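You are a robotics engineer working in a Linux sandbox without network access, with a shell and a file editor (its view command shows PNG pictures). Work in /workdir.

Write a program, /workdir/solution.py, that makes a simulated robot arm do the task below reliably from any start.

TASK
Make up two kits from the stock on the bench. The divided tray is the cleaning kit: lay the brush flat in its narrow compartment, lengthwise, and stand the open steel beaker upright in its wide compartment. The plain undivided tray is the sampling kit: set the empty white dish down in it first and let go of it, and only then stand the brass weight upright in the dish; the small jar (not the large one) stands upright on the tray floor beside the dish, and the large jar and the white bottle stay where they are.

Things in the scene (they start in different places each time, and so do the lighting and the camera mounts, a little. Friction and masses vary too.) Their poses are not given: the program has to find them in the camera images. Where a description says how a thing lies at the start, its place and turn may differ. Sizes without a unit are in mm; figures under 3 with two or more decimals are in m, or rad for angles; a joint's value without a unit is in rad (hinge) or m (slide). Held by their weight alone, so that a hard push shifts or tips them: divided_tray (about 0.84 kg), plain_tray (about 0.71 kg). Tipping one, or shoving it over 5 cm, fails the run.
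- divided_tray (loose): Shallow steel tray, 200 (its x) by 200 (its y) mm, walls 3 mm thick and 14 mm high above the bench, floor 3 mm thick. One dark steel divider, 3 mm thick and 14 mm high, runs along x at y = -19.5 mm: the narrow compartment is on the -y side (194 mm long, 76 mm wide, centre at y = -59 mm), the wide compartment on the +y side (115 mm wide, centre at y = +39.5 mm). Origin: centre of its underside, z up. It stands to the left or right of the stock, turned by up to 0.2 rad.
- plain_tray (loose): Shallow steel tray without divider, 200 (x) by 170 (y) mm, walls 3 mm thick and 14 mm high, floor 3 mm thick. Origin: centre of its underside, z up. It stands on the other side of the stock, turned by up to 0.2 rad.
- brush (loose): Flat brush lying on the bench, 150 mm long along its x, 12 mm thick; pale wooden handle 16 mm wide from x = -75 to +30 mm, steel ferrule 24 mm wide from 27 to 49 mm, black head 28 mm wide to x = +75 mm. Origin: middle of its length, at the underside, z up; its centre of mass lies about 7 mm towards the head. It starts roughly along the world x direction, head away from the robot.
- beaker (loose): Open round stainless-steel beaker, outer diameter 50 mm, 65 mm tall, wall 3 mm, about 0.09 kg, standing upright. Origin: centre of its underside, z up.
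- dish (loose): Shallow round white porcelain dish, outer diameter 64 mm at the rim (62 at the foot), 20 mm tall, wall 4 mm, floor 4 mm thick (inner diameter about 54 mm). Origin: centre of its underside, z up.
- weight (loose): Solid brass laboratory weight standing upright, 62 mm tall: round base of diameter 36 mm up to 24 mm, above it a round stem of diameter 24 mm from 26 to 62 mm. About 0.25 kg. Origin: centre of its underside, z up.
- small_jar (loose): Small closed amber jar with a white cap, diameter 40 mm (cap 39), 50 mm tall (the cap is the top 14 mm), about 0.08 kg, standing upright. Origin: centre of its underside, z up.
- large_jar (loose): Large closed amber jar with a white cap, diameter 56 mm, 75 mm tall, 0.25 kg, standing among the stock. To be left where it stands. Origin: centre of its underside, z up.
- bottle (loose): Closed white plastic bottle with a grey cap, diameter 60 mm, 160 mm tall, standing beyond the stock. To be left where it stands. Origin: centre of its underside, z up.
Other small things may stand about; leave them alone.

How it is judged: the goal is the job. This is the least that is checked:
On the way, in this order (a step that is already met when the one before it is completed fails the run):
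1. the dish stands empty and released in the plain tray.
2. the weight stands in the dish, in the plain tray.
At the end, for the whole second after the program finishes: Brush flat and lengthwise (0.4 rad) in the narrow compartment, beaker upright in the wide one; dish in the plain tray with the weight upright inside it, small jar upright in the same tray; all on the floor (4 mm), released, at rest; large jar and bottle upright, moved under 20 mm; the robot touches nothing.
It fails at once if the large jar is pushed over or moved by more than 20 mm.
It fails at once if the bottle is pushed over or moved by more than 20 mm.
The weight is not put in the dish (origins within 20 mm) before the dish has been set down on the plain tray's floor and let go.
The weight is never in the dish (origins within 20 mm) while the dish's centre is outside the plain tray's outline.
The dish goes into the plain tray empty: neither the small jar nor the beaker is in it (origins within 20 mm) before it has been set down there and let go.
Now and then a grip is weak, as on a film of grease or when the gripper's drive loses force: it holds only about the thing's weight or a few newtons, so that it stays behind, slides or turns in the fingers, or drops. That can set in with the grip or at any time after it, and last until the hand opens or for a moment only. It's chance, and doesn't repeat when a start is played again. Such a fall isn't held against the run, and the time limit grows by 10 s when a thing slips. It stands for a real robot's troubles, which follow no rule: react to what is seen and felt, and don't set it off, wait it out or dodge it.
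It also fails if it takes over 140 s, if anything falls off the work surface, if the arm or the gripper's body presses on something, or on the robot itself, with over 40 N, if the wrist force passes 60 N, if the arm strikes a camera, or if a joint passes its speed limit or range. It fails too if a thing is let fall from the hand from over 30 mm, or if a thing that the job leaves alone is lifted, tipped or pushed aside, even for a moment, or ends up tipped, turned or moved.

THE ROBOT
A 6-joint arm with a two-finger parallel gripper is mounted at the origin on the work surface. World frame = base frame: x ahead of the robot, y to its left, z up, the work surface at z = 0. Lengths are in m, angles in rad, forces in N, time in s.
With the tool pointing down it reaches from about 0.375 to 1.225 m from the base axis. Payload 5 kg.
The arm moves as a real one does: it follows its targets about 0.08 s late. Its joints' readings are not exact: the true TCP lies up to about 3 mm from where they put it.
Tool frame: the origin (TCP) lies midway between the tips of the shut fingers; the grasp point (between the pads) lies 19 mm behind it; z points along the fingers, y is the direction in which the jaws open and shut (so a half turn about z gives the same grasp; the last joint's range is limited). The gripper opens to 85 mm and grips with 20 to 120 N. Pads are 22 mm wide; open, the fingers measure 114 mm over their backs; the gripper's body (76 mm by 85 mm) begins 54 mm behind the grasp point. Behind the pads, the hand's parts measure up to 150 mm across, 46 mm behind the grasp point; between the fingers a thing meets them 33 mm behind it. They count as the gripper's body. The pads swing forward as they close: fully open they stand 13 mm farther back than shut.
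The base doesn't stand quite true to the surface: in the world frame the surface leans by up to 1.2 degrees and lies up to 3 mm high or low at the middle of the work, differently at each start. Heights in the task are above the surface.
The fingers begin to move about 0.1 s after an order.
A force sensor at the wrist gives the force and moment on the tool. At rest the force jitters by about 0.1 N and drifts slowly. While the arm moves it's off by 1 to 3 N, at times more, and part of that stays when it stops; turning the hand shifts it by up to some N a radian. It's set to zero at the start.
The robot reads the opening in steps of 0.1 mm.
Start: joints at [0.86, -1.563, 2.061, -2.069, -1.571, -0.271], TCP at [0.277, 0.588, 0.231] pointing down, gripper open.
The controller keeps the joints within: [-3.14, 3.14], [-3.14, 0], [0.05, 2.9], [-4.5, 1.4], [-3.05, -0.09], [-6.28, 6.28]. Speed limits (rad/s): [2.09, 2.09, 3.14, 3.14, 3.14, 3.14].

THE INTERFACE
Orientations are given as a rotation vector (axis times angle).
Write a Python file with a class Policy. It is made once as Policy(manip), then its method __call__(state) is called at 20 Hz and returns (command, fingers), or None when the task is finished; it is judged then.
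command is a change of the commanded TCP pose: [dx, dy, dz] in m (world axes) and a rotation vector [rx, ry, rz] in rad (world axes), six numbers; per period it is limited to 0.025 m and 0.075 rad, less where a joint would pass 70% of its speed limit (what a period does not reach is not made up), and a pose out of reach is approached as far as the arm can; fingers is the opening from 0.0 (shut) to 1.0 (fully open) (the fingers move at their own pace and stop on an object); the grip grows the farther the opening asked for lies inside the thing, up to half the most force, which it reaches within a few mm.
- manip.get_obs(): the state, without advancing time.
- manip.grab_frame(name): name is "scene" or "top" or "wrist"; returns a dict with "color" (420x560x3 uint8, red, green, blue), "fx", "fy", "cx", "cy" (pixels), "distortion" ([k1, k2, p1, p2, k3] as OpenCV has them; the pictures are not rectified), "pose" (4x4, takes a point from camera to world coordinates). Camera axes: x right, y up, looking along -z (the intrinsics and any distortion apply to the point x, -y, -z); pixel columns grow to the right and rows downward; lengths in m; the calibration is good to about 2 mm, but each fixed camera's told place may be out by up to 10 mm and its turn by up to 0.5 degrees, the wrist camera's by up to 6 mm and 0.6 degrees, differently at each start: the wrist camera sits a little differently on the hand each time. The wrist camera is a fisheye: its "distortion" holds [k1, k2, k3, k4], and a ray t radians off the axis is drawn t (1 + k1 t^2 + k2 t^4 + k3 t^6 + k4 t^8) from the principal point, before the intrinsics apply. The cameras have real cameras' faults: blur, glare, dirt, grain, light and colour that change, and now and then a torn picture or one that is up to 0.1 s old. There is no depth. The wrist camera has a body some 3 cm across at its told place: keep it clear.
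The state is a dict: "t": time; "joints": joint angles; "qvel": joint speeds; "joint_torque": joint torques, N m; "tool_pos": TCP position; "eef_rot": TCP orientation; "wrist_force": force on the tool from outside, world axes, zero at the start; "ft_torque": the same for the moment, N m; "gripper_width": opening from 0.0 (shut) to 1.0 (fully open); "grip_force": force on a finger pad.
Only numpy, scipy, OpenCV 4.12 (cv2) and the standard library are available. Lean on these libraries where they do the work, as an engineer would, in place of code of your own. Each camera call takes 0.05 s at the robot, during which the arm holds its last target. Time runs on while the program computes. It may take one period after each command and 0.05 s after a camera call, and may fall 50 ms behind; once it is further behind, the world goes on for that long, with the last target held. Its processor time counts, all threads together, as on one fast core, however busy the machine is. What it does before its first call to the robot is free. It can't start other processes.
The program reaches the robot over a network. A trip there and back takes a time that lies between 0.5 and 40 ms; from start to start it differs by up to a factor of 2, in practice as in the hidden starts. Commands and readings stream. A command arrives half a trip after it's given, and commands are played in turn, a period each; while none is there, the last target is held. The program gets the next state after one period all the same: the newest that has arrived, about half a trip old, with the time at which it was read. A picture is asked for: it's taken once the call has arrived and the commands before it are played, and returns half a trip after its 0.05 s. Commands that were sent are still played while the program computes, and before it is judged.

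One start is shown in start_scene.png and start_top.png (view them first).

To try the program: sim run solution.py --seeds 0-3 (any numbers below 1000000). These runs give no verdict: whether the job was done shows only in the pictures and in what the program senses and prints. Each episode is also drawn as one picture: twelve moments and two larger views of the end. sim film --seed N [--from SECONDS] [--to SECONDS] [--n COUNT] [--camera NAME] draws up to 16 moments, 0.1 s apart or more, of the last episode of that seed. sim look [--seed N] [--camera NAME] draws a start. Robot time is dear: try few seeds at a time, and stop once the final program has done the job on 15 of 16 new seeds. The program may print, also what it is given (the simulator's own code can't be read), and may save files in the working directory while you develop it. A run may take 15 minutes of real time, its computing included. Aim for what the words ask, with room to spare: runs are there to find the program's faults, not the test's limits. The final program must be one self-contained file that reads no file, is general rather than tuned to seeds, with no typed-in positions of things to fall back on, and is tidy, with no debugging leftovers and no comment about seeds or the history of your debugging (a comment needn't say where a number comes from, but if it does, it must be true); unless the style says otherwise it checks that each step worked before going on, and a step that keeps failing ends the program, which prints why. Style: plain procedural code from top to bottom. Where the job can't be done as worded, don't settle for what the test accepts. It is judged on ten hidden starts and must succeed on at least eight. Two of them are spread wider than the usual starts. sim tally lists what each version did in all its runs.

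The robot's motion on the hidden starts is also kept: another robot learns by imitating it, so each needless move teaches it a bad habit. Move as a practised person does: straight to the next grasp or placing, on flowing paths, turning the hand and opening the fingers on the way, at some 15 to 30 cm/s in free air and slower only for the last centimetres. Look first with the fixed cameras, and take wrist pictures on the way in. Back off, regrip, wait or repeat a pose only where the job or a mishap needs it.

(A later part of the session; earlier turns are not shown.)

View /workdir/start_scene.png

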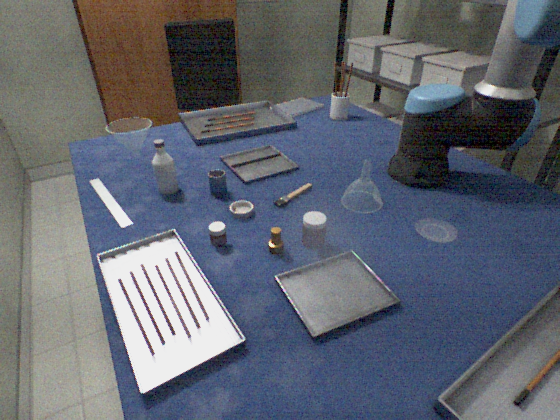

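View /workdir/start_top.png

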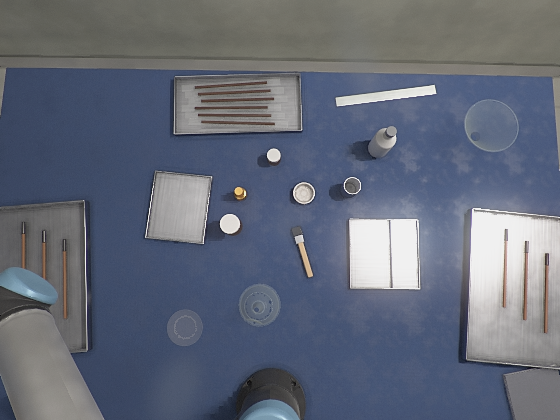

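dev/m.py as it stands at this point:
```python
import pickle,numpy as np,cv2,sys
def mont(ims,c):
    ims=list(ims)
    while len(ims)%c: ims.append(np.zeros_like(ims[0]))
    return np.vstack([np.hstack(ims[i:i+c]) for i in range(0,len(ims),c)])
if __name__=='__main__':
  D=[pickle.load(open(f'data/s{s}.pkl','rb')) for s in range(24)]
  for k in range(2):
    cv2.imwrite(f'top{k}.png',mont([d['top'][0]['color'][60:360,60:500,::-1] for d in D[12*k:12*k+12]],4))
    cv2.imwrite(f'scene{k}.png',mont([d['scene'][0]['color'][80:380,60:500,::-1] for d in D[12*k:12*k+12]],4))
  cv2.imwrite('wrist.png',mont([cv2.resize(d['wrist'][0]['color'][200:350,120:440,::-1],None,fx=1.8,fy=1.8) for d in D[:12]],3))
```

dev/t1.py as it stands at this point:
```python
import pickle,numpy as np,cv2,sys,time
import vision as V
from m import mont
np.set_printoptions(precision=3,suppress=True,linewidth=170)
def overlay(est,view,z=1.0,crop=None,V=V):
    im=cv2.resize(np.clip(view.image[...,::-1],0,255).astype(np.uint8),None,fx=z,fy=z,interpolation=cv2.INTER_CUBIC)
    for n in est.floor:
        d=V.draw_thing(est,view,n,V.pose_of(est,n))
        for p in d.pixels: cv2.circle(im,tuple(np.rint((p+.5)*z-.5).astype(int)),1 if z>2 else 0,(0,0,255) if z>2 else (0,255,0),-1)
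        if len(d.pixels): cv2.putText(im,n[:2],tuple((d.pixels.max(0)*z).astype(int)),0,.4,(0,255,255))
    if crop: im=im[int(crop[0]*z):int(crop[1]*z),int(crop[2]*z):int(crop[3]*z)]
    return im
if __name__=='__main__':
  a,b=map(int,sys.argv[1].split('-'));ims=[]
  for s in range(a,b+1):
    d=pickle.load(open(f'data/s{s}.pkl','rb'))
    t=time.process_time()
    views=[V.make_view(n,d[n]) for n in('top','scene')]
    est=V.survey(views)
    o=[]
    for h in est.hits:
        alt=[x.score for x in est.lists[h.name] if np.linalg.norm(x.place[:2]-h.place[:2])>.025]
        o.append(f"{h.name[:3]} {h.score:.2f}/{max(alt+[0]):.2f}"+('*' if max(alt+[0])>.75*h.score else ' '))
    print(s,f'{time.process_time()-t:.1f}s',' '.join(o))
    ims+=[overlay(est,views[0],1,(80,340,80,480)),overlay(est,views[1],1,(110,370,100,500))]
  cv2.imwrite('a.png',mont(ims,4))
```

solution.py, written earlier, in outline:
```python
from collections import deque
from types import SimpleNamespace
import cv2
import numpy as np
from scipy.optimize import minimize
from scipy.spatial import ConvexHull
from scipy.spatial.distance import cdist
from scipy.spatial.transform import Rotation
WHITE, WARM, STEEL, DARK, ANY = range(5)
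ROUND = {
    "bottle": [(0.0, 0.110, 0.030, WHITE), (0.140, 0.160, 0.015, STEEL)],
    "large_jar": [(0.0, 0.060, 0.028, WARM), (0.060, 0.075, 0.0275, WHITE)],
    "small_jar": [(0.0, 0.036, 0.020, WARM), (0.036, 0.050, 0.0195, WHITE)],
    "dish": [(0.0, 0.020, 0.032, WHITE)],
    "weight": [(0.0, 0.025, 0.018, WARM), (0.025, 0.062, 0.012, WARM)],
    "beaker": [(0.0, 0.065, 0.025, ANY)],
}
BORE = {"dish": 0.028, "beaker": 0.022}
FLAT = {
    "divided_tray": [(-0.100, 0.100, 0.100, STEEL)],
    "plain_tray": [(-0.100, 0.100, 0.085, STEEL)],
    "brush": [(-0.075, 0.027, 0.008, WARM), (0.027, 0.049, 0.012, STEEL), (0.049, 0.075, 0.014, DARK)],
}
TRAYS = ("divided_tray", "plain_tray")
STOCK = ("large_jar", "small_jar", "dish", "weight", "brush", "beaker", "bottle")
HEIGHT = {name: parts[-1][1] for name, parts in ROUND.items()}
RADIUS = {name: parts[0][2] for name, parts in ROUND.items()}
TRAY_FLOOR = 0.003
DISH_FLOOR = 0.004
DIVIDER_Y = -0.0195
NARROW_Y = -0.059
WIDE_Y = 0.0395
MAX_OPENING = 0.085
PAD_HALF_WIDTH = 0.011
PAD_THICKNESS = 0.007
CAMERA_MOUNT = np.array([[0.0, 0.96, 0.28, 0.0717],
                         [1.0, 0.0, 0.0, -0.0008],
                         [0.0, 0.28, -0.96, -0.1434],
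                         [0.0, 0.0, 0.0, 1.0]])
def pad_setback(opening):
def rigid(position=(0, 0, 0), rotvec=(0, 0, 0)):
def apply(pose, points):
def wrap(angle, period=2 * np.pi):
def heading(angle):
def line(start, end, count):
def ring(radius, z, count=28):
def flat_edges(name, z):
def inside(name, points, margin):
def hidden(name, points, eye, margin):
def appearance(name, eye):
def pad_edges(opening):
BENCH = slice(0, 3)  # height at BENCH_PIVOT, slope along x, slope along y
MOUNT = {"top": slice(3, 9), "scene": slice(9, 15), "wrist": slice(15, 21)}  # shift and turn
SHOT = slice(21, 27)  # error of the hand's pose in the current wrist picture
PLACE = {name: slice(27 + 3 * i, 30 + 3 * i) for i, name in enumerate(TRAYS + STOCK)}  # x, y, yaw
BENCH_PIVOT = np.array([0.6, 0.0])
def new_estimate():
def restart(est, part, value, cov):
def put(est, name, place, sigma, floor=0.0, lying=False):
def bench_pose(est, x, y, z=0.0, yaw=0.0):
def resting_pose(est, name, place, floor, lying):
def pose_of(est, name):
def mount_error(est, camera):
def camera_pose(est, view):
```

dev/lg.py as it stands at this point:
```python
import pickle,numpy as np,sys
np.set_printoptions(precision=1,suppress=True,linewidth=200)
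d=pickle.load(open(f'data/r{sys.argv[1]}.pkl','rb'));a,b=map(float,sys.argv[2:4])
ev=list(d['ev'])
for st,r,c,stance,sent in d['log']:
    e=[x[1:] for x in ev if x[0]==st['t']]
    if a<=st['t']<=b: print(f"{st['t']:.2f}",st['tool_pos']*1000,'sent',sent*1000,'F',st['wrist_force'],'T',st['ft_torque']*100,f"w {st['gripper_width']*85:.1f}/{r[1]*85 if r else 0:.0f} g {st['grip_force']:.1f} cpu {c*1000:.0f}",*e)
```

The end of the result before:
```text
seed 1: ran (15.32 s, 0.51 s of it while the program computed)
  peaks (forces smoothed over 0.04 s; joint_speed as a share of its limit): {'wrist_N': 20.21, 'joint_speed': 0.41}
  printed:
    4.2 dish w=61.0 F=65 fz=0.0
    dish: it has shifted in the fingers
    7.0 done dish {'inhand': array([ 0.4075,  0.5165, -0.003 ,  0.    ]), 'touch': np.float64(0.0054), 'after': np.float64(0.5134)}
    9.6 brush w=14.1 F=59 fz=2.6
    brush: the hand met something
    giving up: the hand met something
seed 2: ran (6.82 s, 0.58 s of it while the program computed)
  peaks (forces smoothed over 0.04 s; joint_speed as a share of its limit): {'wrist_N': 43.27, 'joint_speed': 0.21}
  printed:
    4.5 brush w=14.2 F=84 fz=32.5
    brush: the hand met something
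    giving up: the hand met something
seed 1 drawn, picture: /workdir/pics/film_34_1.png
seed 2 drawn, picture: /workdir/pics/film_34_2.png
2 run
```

```bash
cd /workdir/dev; python3 lg.py 2 3.6 4.9 | cut -c1-150; python3 lg.py 1 6.0 6.7 | cut -c1-150;  python3 lg.py 1 9.0 10.3 | cut -c1-150
cat > vw.py <<'E'
import sys;sys.path.insert(0,'..')
import pickle,numpy as np,cv2
import solution as V
from m import mont
from t1 import overlay
np.set_printoptions(precision=1,suppress=True,linewidth=200)
d=pickle.load(open(f'data/r{sys.argv[1]}.pkl','rb'));a,b=map(float,sys.argv[2:4])
fr=[f for f in d['frames'] if f[0]=='wrist']; ims=[]
for (n,t,f),vs in zip(fr,d['vs']):
    if not a<=t<=b: continue
    est=V.new_estimate(); est.x=vs['est']['x']; est.floor=dict(vs['est']['floor']); est.lying=vs['est']['lying']
    v=V.make_view('wrist',[f]); 
    print(f'{t:.2f}','mount',est.x[V.MOUNT['wrist']]*1000,'shot',est.x[V.SHOT][:3]*1000,'bench',est.x[:3]*1000,{k[:3]:(s and round(float(s),2),round(1000*np.linalg.norm((est.x-vs['pre'])[V.PLACE[k]][:2]),1)) for k,s in vs['scores'].items()}.__repr__().replace('np.float64',''))
    z=2.01;c=(130,310,160,400)
    if vs['grip'] is not None: del est.floor[vs['args'][0]]
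    im=overlay(est,v,z,c,V).copy()
    if vs['grip'] is not None:
        eye,pose=V.CAMERA_MOUNT@V.mount_error(est,'wrist'),V.TURN_OVER@vs['grip']
        v.blind=V.blind_mask(est,v,vs['opening'])
        dr=V.draw(v,eye,pose,*V.appearance(vs['args'][0],V.apply(np.linalg.inv(pose),eye[:3,3])))
        for p in dr.pixels: cv2.circle(im,tuple(np.rint((p+.5)*z-.5-[int(c[2]*z),int(c[0]*z)]).astype(int)),1,(0,255,0),-1)
    cv2.putText(im,f'{t:.1f}',(5,20),0,.6,(0,255,255),2); ims.append(im)
cv2.imwrite('a.png',mont(ims,4))
E
python3 vw.py 1 0 20; python3 vw.py 2 0 20 ; python3 vw.py 1 0 20 >/dev/null
```

View /workdir/dev/a.png

```text
3.60 [632.6 237.3  33. ] sent [633.1 232.5  19.4] F [-0.3  0.2  0.4] T [2.7 1.2 0.8] w 44.0/44 g 0.0 cpu 0
3.65 [632.6 235.6  27.3] sent [633.3 231.4  15.7] F [-0.1 -0.8 -0.6] T [-2.8  1.5 -0.5] w 44.0/44 g 0.0 cpu 2
3.70 [632.8 233.8  22.4] sent [633.4 231.   12.3] F [-0.1 -1.  -0.1] T [-7.2  0.2 -0.3] w 44.0/44 g 0.0 cpu 1
3.75 [633.1 232.3  18.2] sent [633.4 231.    9.1] F [-0.4 -0.4  0.3] T [-9.4  1.  -0.9] w 44.0/44 g 0.0 cpu 0
3.80 [633.2 231.4  14.5] sent [633.4 231.    6.5] F [ 0.1 -0.   0.6] T [-7.7 -0.3 -0. ] w 44.0/44 g 0.0 cpu 0
3.85 [633.3 231.1  11.2] sent [633.5 231.1   4.7] F [-0.4 -0.2  0.7] T [-5.6 -0.4 -0.2] w 44.0/44 g 0.0 cpu 0
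3.90 [633.4 231.    8.3] sent [633.5 231.1   3.5] F [-0.2 -0.   0. ] T [-4.8  1.  -0.2] w 44.0/18 g 0.0 cpu 0 ('close_on', 'brush')
3.95 [633.3 231.    6. ] sent [633.5 231.1   3.1] F [ 0.3  0.1 -0.1] T [-3.7  0.1 -0.7] w 44.0/18 g 0.0 cpu 0
4.00 [633.3 231.    4.4] sent [633.5 231.1   3. ] F [ 0.2  0.3 -0.3] T [-3.5  0.3  0. ] w 44.0/18 g 0.0 cpu 0
4.05 [633.4 231.1   3.5] sent [633.5 231.1   3. ] F [  2.6 -15.9  15.7] T [-440.5  -81.2  -11.1] w 39.4/16 g 8.7 cpu 0
4.10 [634.2 231.1   3.9] sent [633.5 231.1   3. ] F [-8.  -8.5 35.2] T [-192.1  270.    13.1] w 32.1/14 g 17.5 cpu 0
4.15 [634.6 231.5   4.3] sent [633.5 231.1   3. ] F [-10.4   3.9  29.3] T [-61.5 214.8  -6.5] w 24.8/12 g 13.7 cpu 0
4.20 [634.9 231.2   4.6] sent [633.5 231.1   3. ] F [-15.1   6.7  38.6] T [181.5 422.3   6.4] w 17.3/10 g 18.7 cpu 1
4.25 [635.2 231.4   4.8] sent [633.5 231.1   3. ] F [-4.2  2.4 31.2] T [ 85.7 111.3  19. ] w 14.9/8 g 62.9 cpu 0
4.30 [635.3 231.5   4.9] sent [633.5 231.1   3. ] F [-4.6  2.3 32.5] T [ 88.  134.5  20.6] w 14.2/8 g 84.1 cpu 1
4.35 [635.4 231.5   4.9] sent [633.5 231.1   3. ] F [-4.7  2.5 32.4] T [ 86.1 129.9  20. ] w 14.2/8 g 84.1 cpu 0
4.40 [635.4 231.5   4.9] sent [633.5 231.1   3. ] F [-4.6  2.6 32.2] T [ 85.9 128.   18.9] w 14.2/8 g 84.1 cpu 0
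4.45 [635.4 231.5   4.9] sent [633.5 231.1   3.3] F [-4.6  2.4 32.5] T [ 86.1 127.5  20.3] w 14.2/8 g 84.1 cpu 0
4.50 [635.4 231.5   4.9] sent [633.5 231.1   4.8] F [-4.   2.9 31.6] T [ 89.8 113.3  19.8] w 14.2/8 g 83.6 cpu 0
4.55 [635.3 231.5   5.1] sent [633.4 231.    8.2] F [-4.9 -3.8 26.8] T [-108.5  145.7   -6.5] w 14.2/8 g 69.6 cpu 1
4.60 [634.9 231.2   5.5] sent [634.9 231.2   5.6] F [ 1.3 -1.1  5.7] T [-27.9 -22.    1.6] w 14.2/8 g 61.3 cpu 0 ('recover', 'brush')
4.65 [633.9 231.1   6.5] sent [634.9 231.2   6. ] F [-1.  -0.6  0.7] T [-5.5 18.8 -0.5] w 14.2/8 g 58.6 cpu 0
4.70 [634.5 231.2   6.7] sent [634.9 231.2   6.6] F [ 0.2 -0.3  0.4] T [-1.6 -4.7  0.3] w 14.2/8 g 58.6 cpu 0
4.75 [634.8 231.2   6.2] sent [634.9 231.2   7.4] F [ 0.1 -0.1 -0.8] T [-2.9 -0.8 -0.9] w 14.2/8 g 58.5 cpu 0
4.80 [634.8 231.2   6.3] sent [634.9 231.1   8. ] F [ 0.1 -0.1 -0.6] T [-3.   1.4  0.4] w 14.2/8 g 58.5 cpu 1
4.85 [634.8 231.1   6.8] sent [634.9 231.1   8.4] F [ 0.2  0.  -0.7] T [-3.1  2.5  0. ] w 14.2/8 g 58.6 cpu 0
4.90 [634.9 231.1   7.5] sent [634.9 231.1   8.5] F [-0.1 -0.2 -0.4] T [-2.7  1.8 -0.5] w 14.2/8 g 58.6 cpu 0
6.00 [418.8 291.9  16.9] sent [418.6 292.3  11.4] F [-1.9 -0.7 -1. ] T [-8.5 25.8  0.9] w 61.0/56 g 65.1 cpu 1
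6.05 [418.4 292.1  14.4] sent [418.6 292.3   9.5] F [-0.2 -0.3 -0.6] T [-8.6 19.4  0.4] w 61.0/56 g 65.1 cpu 0
6.10 [418.4 292.2  12.3] sent [418.6 292.3   7.7] F [-0.5  0.2 -0.5] T [-9.2 17.9  0.2] w 61.0/56 g 65.1 cpu 0
6.15 [418.4 292.3  10.4] sent [418.6 292.3   6.2] F [-0.2  0.2 -0.8] T [-9.2 17.   0. ] w 61.0/56 g 65.1 cpu 1
6.20 [418.5 292.3   8.6] sent [418.6 292.3   5.1] F [-0.5  0.4 -0.7] T [-8.8 15.7 -0.6] w 61.0/56 g 65.1 cpu 0
6.25 [418.5 292.3   7. ] sent [418.6 292.3   4.3] F [-0.3  0.4 -0.5] T [-9.8 16.1 -0.2] w 61.0/56 g 65.1 cpu 0
6.30 [418.5 292.3   5.7] sent [418.5 292.3   3.7] F [-0.1 -0.1 -1.2] T [-10.   16.7   0.3] w 61.0/56 g 65.1 cpu 0
6.35 [418.6 292.3   4.8] sent [418.6 292.3   4.8] F [0.3 0.3 3.8] T [ 3.1 -1.5  0.2] w 61.0/85 g 65.5 cpu 0 ('let_go', 'dish')
6.40 [418.8 292.4   4.3] sent [418.6 292.3   4.8] F [-0.1  0.8  6.3] T [ 7.7 14.8 -1.2] w 61.0/85 g 65.7 cpu 0
6.45 [418.8 292.4   4.5] sent [418.6 292.3   4.8] F [-1.4 -0.2  4.4] T [-16.4  52.5   1. ] w 61.0/85 g 65.5 cpu 0
6.50 [418.7 292.3   4.7] sent [418.6 292.3   4.8] F [-0.3 -0.1  0.2] T [-9.4 13.9 -0.1] w 66.9/85 g 0.0 cpu 0
6.55 [418.6 292.3   4.8] sent [418.6 292.3   5.1] F [-0.2  0.1  0.1] T [-7.5 13.2  1.3] w 73.6/85 g 0.0 cpu 0
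6.60 [418.6 292.3   4.8] sent [418.5 292.3   6.3] F [-0.1  0.2 -0.2] T [-7.6 13.6 -0.3] w 80.3/85 g 0.0 cpu 0
6.65 [418.5 292.3   5. ] sent [418.3 292.1   9.2] F [-0.3 -0.1 -0.4] T [-9.3 13.7 -0. ] w 84.7/85 g 0.0 cpu 0
6.70 [418.4 292.2   5.9] sent [418.  291.9  14.1] F [-0.7 -0.7 -0.6] T [-7.6 13.8 -0. ] w 85.0/85 g 0.0 cpu 1
9.01 [594.2  36.1   6.2] sent [594.2  36.1   1.8] F [-0.7 -0.1 -0.9] T [-0.6 -2.1 -0.8] w 44.0/18 g 0.0 cpu 0 ('close_on', 'brush')
9.06 [594.1  36.1   4. ] sent [594.2  36.1   1.3] F [ 0.  -0.3 -0.7] T [-0.  -2.2 -0.1] w 44.0/18 g 0.0 cpu 0
9.11 [594.1  36.1   2.4] sent [594.2  36.1   1.2] F [-0.2 -0.4 -0.4] T [-0.7 -2.6  1. ] w 44.0/18 g 0.0 cpu 0
9.16 [594.1  36.1   1.6] sent [594.2  36.1   1.2] F [-0.3 -0.1 -0.1] T [-1.3 -3.3  0.2] w 38.2/16 g 0.0 cpu 0
9.21 [594.1  36.1   1.3] sent [594.2  36.1   1.2] F [-0.4 -0.1  0.1] T [-1.3 -2.6  0.7] w 30.7/14 g 0.0 cpu 0
9.26 [594.2  36.1   1.2] sent [594.2  36.1   1.3] F [-0.3  0.   0.2] T [-1.  -3.3 -0.1] w 23.3/12 g 0.0 cpu 0
9.31 [594.2  36.1   1.2] sent [594.2  36.1   1.3] F [-0.3  0.3  0.1] T [ 3.5 -1.7  0.2] w 16.8/10 g 0.0 cpu 0
9.36 [594.3  36.1   1.3] sent [594.2  36.1   1.3] F [-1.1  0.1  2.7] T [ 8.  21.2 -0.7] w 14.8/8 g 37.3 cpu 0
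9.41 [594.4  36.1   1.4] sent [594.2  36.1   1.3] F [-0.8  0.2  3.2] T [ 2.1 14.8  0.2] w 14.1/8 g 59.3 cpu 0
9.46 [594.4  36.1   1.4] sent [594.2  36.1   1.3] F [-0.2 -0.1  2.4] T [ 1.   0.2 -0.1] w 14.1/8 g 59.3 cpu 0
9.51 [594.4  36.1   1.4] sent [594.2  36.1   1.3] F [-0.3 -0.1  2.5] T [ 1.  -3.3  0.7] w 14.1/8 g 59.3 cpu 1
9.56 [594.4  36.1   1.4] sent [594.2  36.1   1.6] F [ 0.  -0.1  2.6] T [ 1.3 -3.1  0.2] w 14.1/8 g 59.3 cpu 1
9.61 [594.4  36.1   1.4] sent [594.2  36.1   3.1] F [ 0.  -0.   0.8] T [ -1.8 -11.6   0.4] w 14.1/8 g 59.2 cpu 0
9.66 [594.2  36.1   1.6] sent [594.3  36.1   6.4] F [-0.7 -0.3 -0.7] T [-0.2 -2.2 -1.7] w 14.1/8 g 59.1 cpu 0
9.71 [594.1  36.1   2.5] sent [594.4  36.1  12.1] F [-0.3  0.1 -1.1] T [-0.8 -1.8 -0. ] w 14.1/8 g 59.1 cpu 0
9.76 [594.   36.2   5. ] sent [594.4  36.1  19.6] F [-0.4 -0.1 -1.3] T [-0.8 -2.   0.4] w 14.1/8 g 59.1 cpu 0
9.81 [594.   36.2   9.4] sent [594.5  36.1  27.9] F [ 0.2 -0.6 -0.9] T [-1.  -3.  -0.1] w 14.1/8 g 59.1 cpu 5 ('carry', 'brush')
9.86 [594.   36.2  15.8] sent [594.6  35.7  35.7] F [-0.  -0.3 -0.9] T [-0.8 -2.2 -0.5] w 14.1/8 g 59.1 cpu 1
9.91 [594.2  36.1  23.5] sent [594.7  33.9  42.2] F [-0.4  0.1 -0.7] T [ 2.9 -2.5  0.8] w 14.1/8 g 59.1 cpu 0
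9.96 [594.5  35.8  31.4] sent [594.8  29.8  47.6] F [-0.7  0.7 -0. ] T [ 9.6 -3.4 -0.6] w 14.1/8 g 59.1 cpu 1
10.01 [594.7  34.5  38.6] sent [595.   22.8  52.5] F [-0.   1.5  0.5] T [18.5 -3.1 -0.5] w 14.1/8 g 59.1 cpu 1
10.06 [594.9  31.3  44.7] sent [595.2  13.5  57.4] F [0.4 2.1 0.7] T [24.3 -2.9 -0.3] w 14.1/8 g 59.1 cpu 1
10.11 [595.   25.8  50. ] sent [595.4   2.8  62.7] F [-0.2  1.8  0.6] T [23.4 -1.1  0.1] w 14.1/8 g 59.1 cpu 0
10.16 [595.1  17.8  55. ] sent [595.6  -8.4  68. ] F [-0.8  1.1  0.3] T [17.8 -2.2  0.1] w 14.1/8 g 59.1 cpu 0
10.21 [595.3   8.1  60. ] sent [595.8 -19.7  72.9] F [-0.1  0.4  0.9] T [ 9.3 -1.5  0.3] w 14.1/8 g 59.1 cpu 0
10.26 [595.5  -2.7  65.3] sent [596.  -31.2  76.9] F [ 0.6 -0.1  1.1] T [ 3.9 -1.3  0.2] w 14.1/8 g 59.1 cpu 0
0.00 mount [ 1.9  2.2 -2.6  1.5 -1.8 -0.4] shot [0. 0. 0.] bench [ -2.7 -11.    5. ] {'pla': (None, (0.0))}
2.08 mount [ 1.6  2.1 -3.5  5.2 -3.7  0.5] shot [-5.6  2.1  2.7] bench [ -2.6 -11.6   4.6] {'pla': (None, (2.1)), 'dis': (0.56, (2.5)), 'lar': (None, (2.0))}
3.09 mount [ 1.9  2.1 -3.6  5.8 -2.4 -0.5] shot [-0.3  0.5  1.4] bench [ -3.  -12.1   2.6] {'dis': (0.75, (4.9)), 'lar': (None, (3.9)), 'pla': (0.81, (4.4)), 'bru': (None, (4.0))}
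5.39 mount [ 1.4  1.9 -3.6  7.4 -5.1 -0. ] shot [-0.7 -0.1 -0.3] bench [ -2.1 -11.8   2.8] {'pla': (0.79, (1.4)), 'lar': (0.72, (1.6))}
6.95 mount [ 1.2  1.6 -3.7  9.4 -7.  -0.5] shot [-0.2  0.1 -0.2] bench [ -2.  -10.6   1.4] {'dis': (0.51, (0.7)), 'pla': (0.87, (0.9)), 'lar': (0.71, (0.7))}
8.50 mount [ 1.2  1.8 -3.7  9.1 -6.8 -0.2] shot [-0.4 -0.3  1. ] bench [ -1.8 -11.4  -0.9] {'bru': (0.8, (1.2)), 'sma': (None, (0.6)), 'lar': (None, (0.1)), 'wei': (0.56, (1.3))}
11.86 mount [ 1.   1.9 -3.7  8.5 -7.8  0.6] shot [-1.3 -0.1  0.3] bench [ -1.5 -12.2  -1.8] {'div': (0.8, (2.3)), 'wei': (0.65, (0.6))}
0.00 mount [-2.4  3.6 -1.9  3.   1.4  0.4] shot [-0. -0. -0.] bench [-0.8  6.7 19.4] {'div': (None, (0.0))}
2.27 mount [-3.3  3.1 -0.8 11.4 -4.   4.3] shot [-14.5  -1.7   3.6] bench [-2.8  4.  16.3] {'div': (None, (6.1)), 'bru': (0.64, (6.9)), 'sma': (None, (5.7))}
3.27 mount [-3.1  3.6 -0.7  8.5 -2.   3.2] shot [-0.9  0.2  0.7] bench [-3.6  5.  14.4] {'bru': (0.77, (8.0)), 'lar': (None, (6.1))}
3.39 mount [-3.1  3.6 -0.8  8.9 -2.2  3.6] shot [-0.4  0.5 -0.7] bench [-3.5  5.2 14.3] {'bru': (0.82, (0.8))}
```

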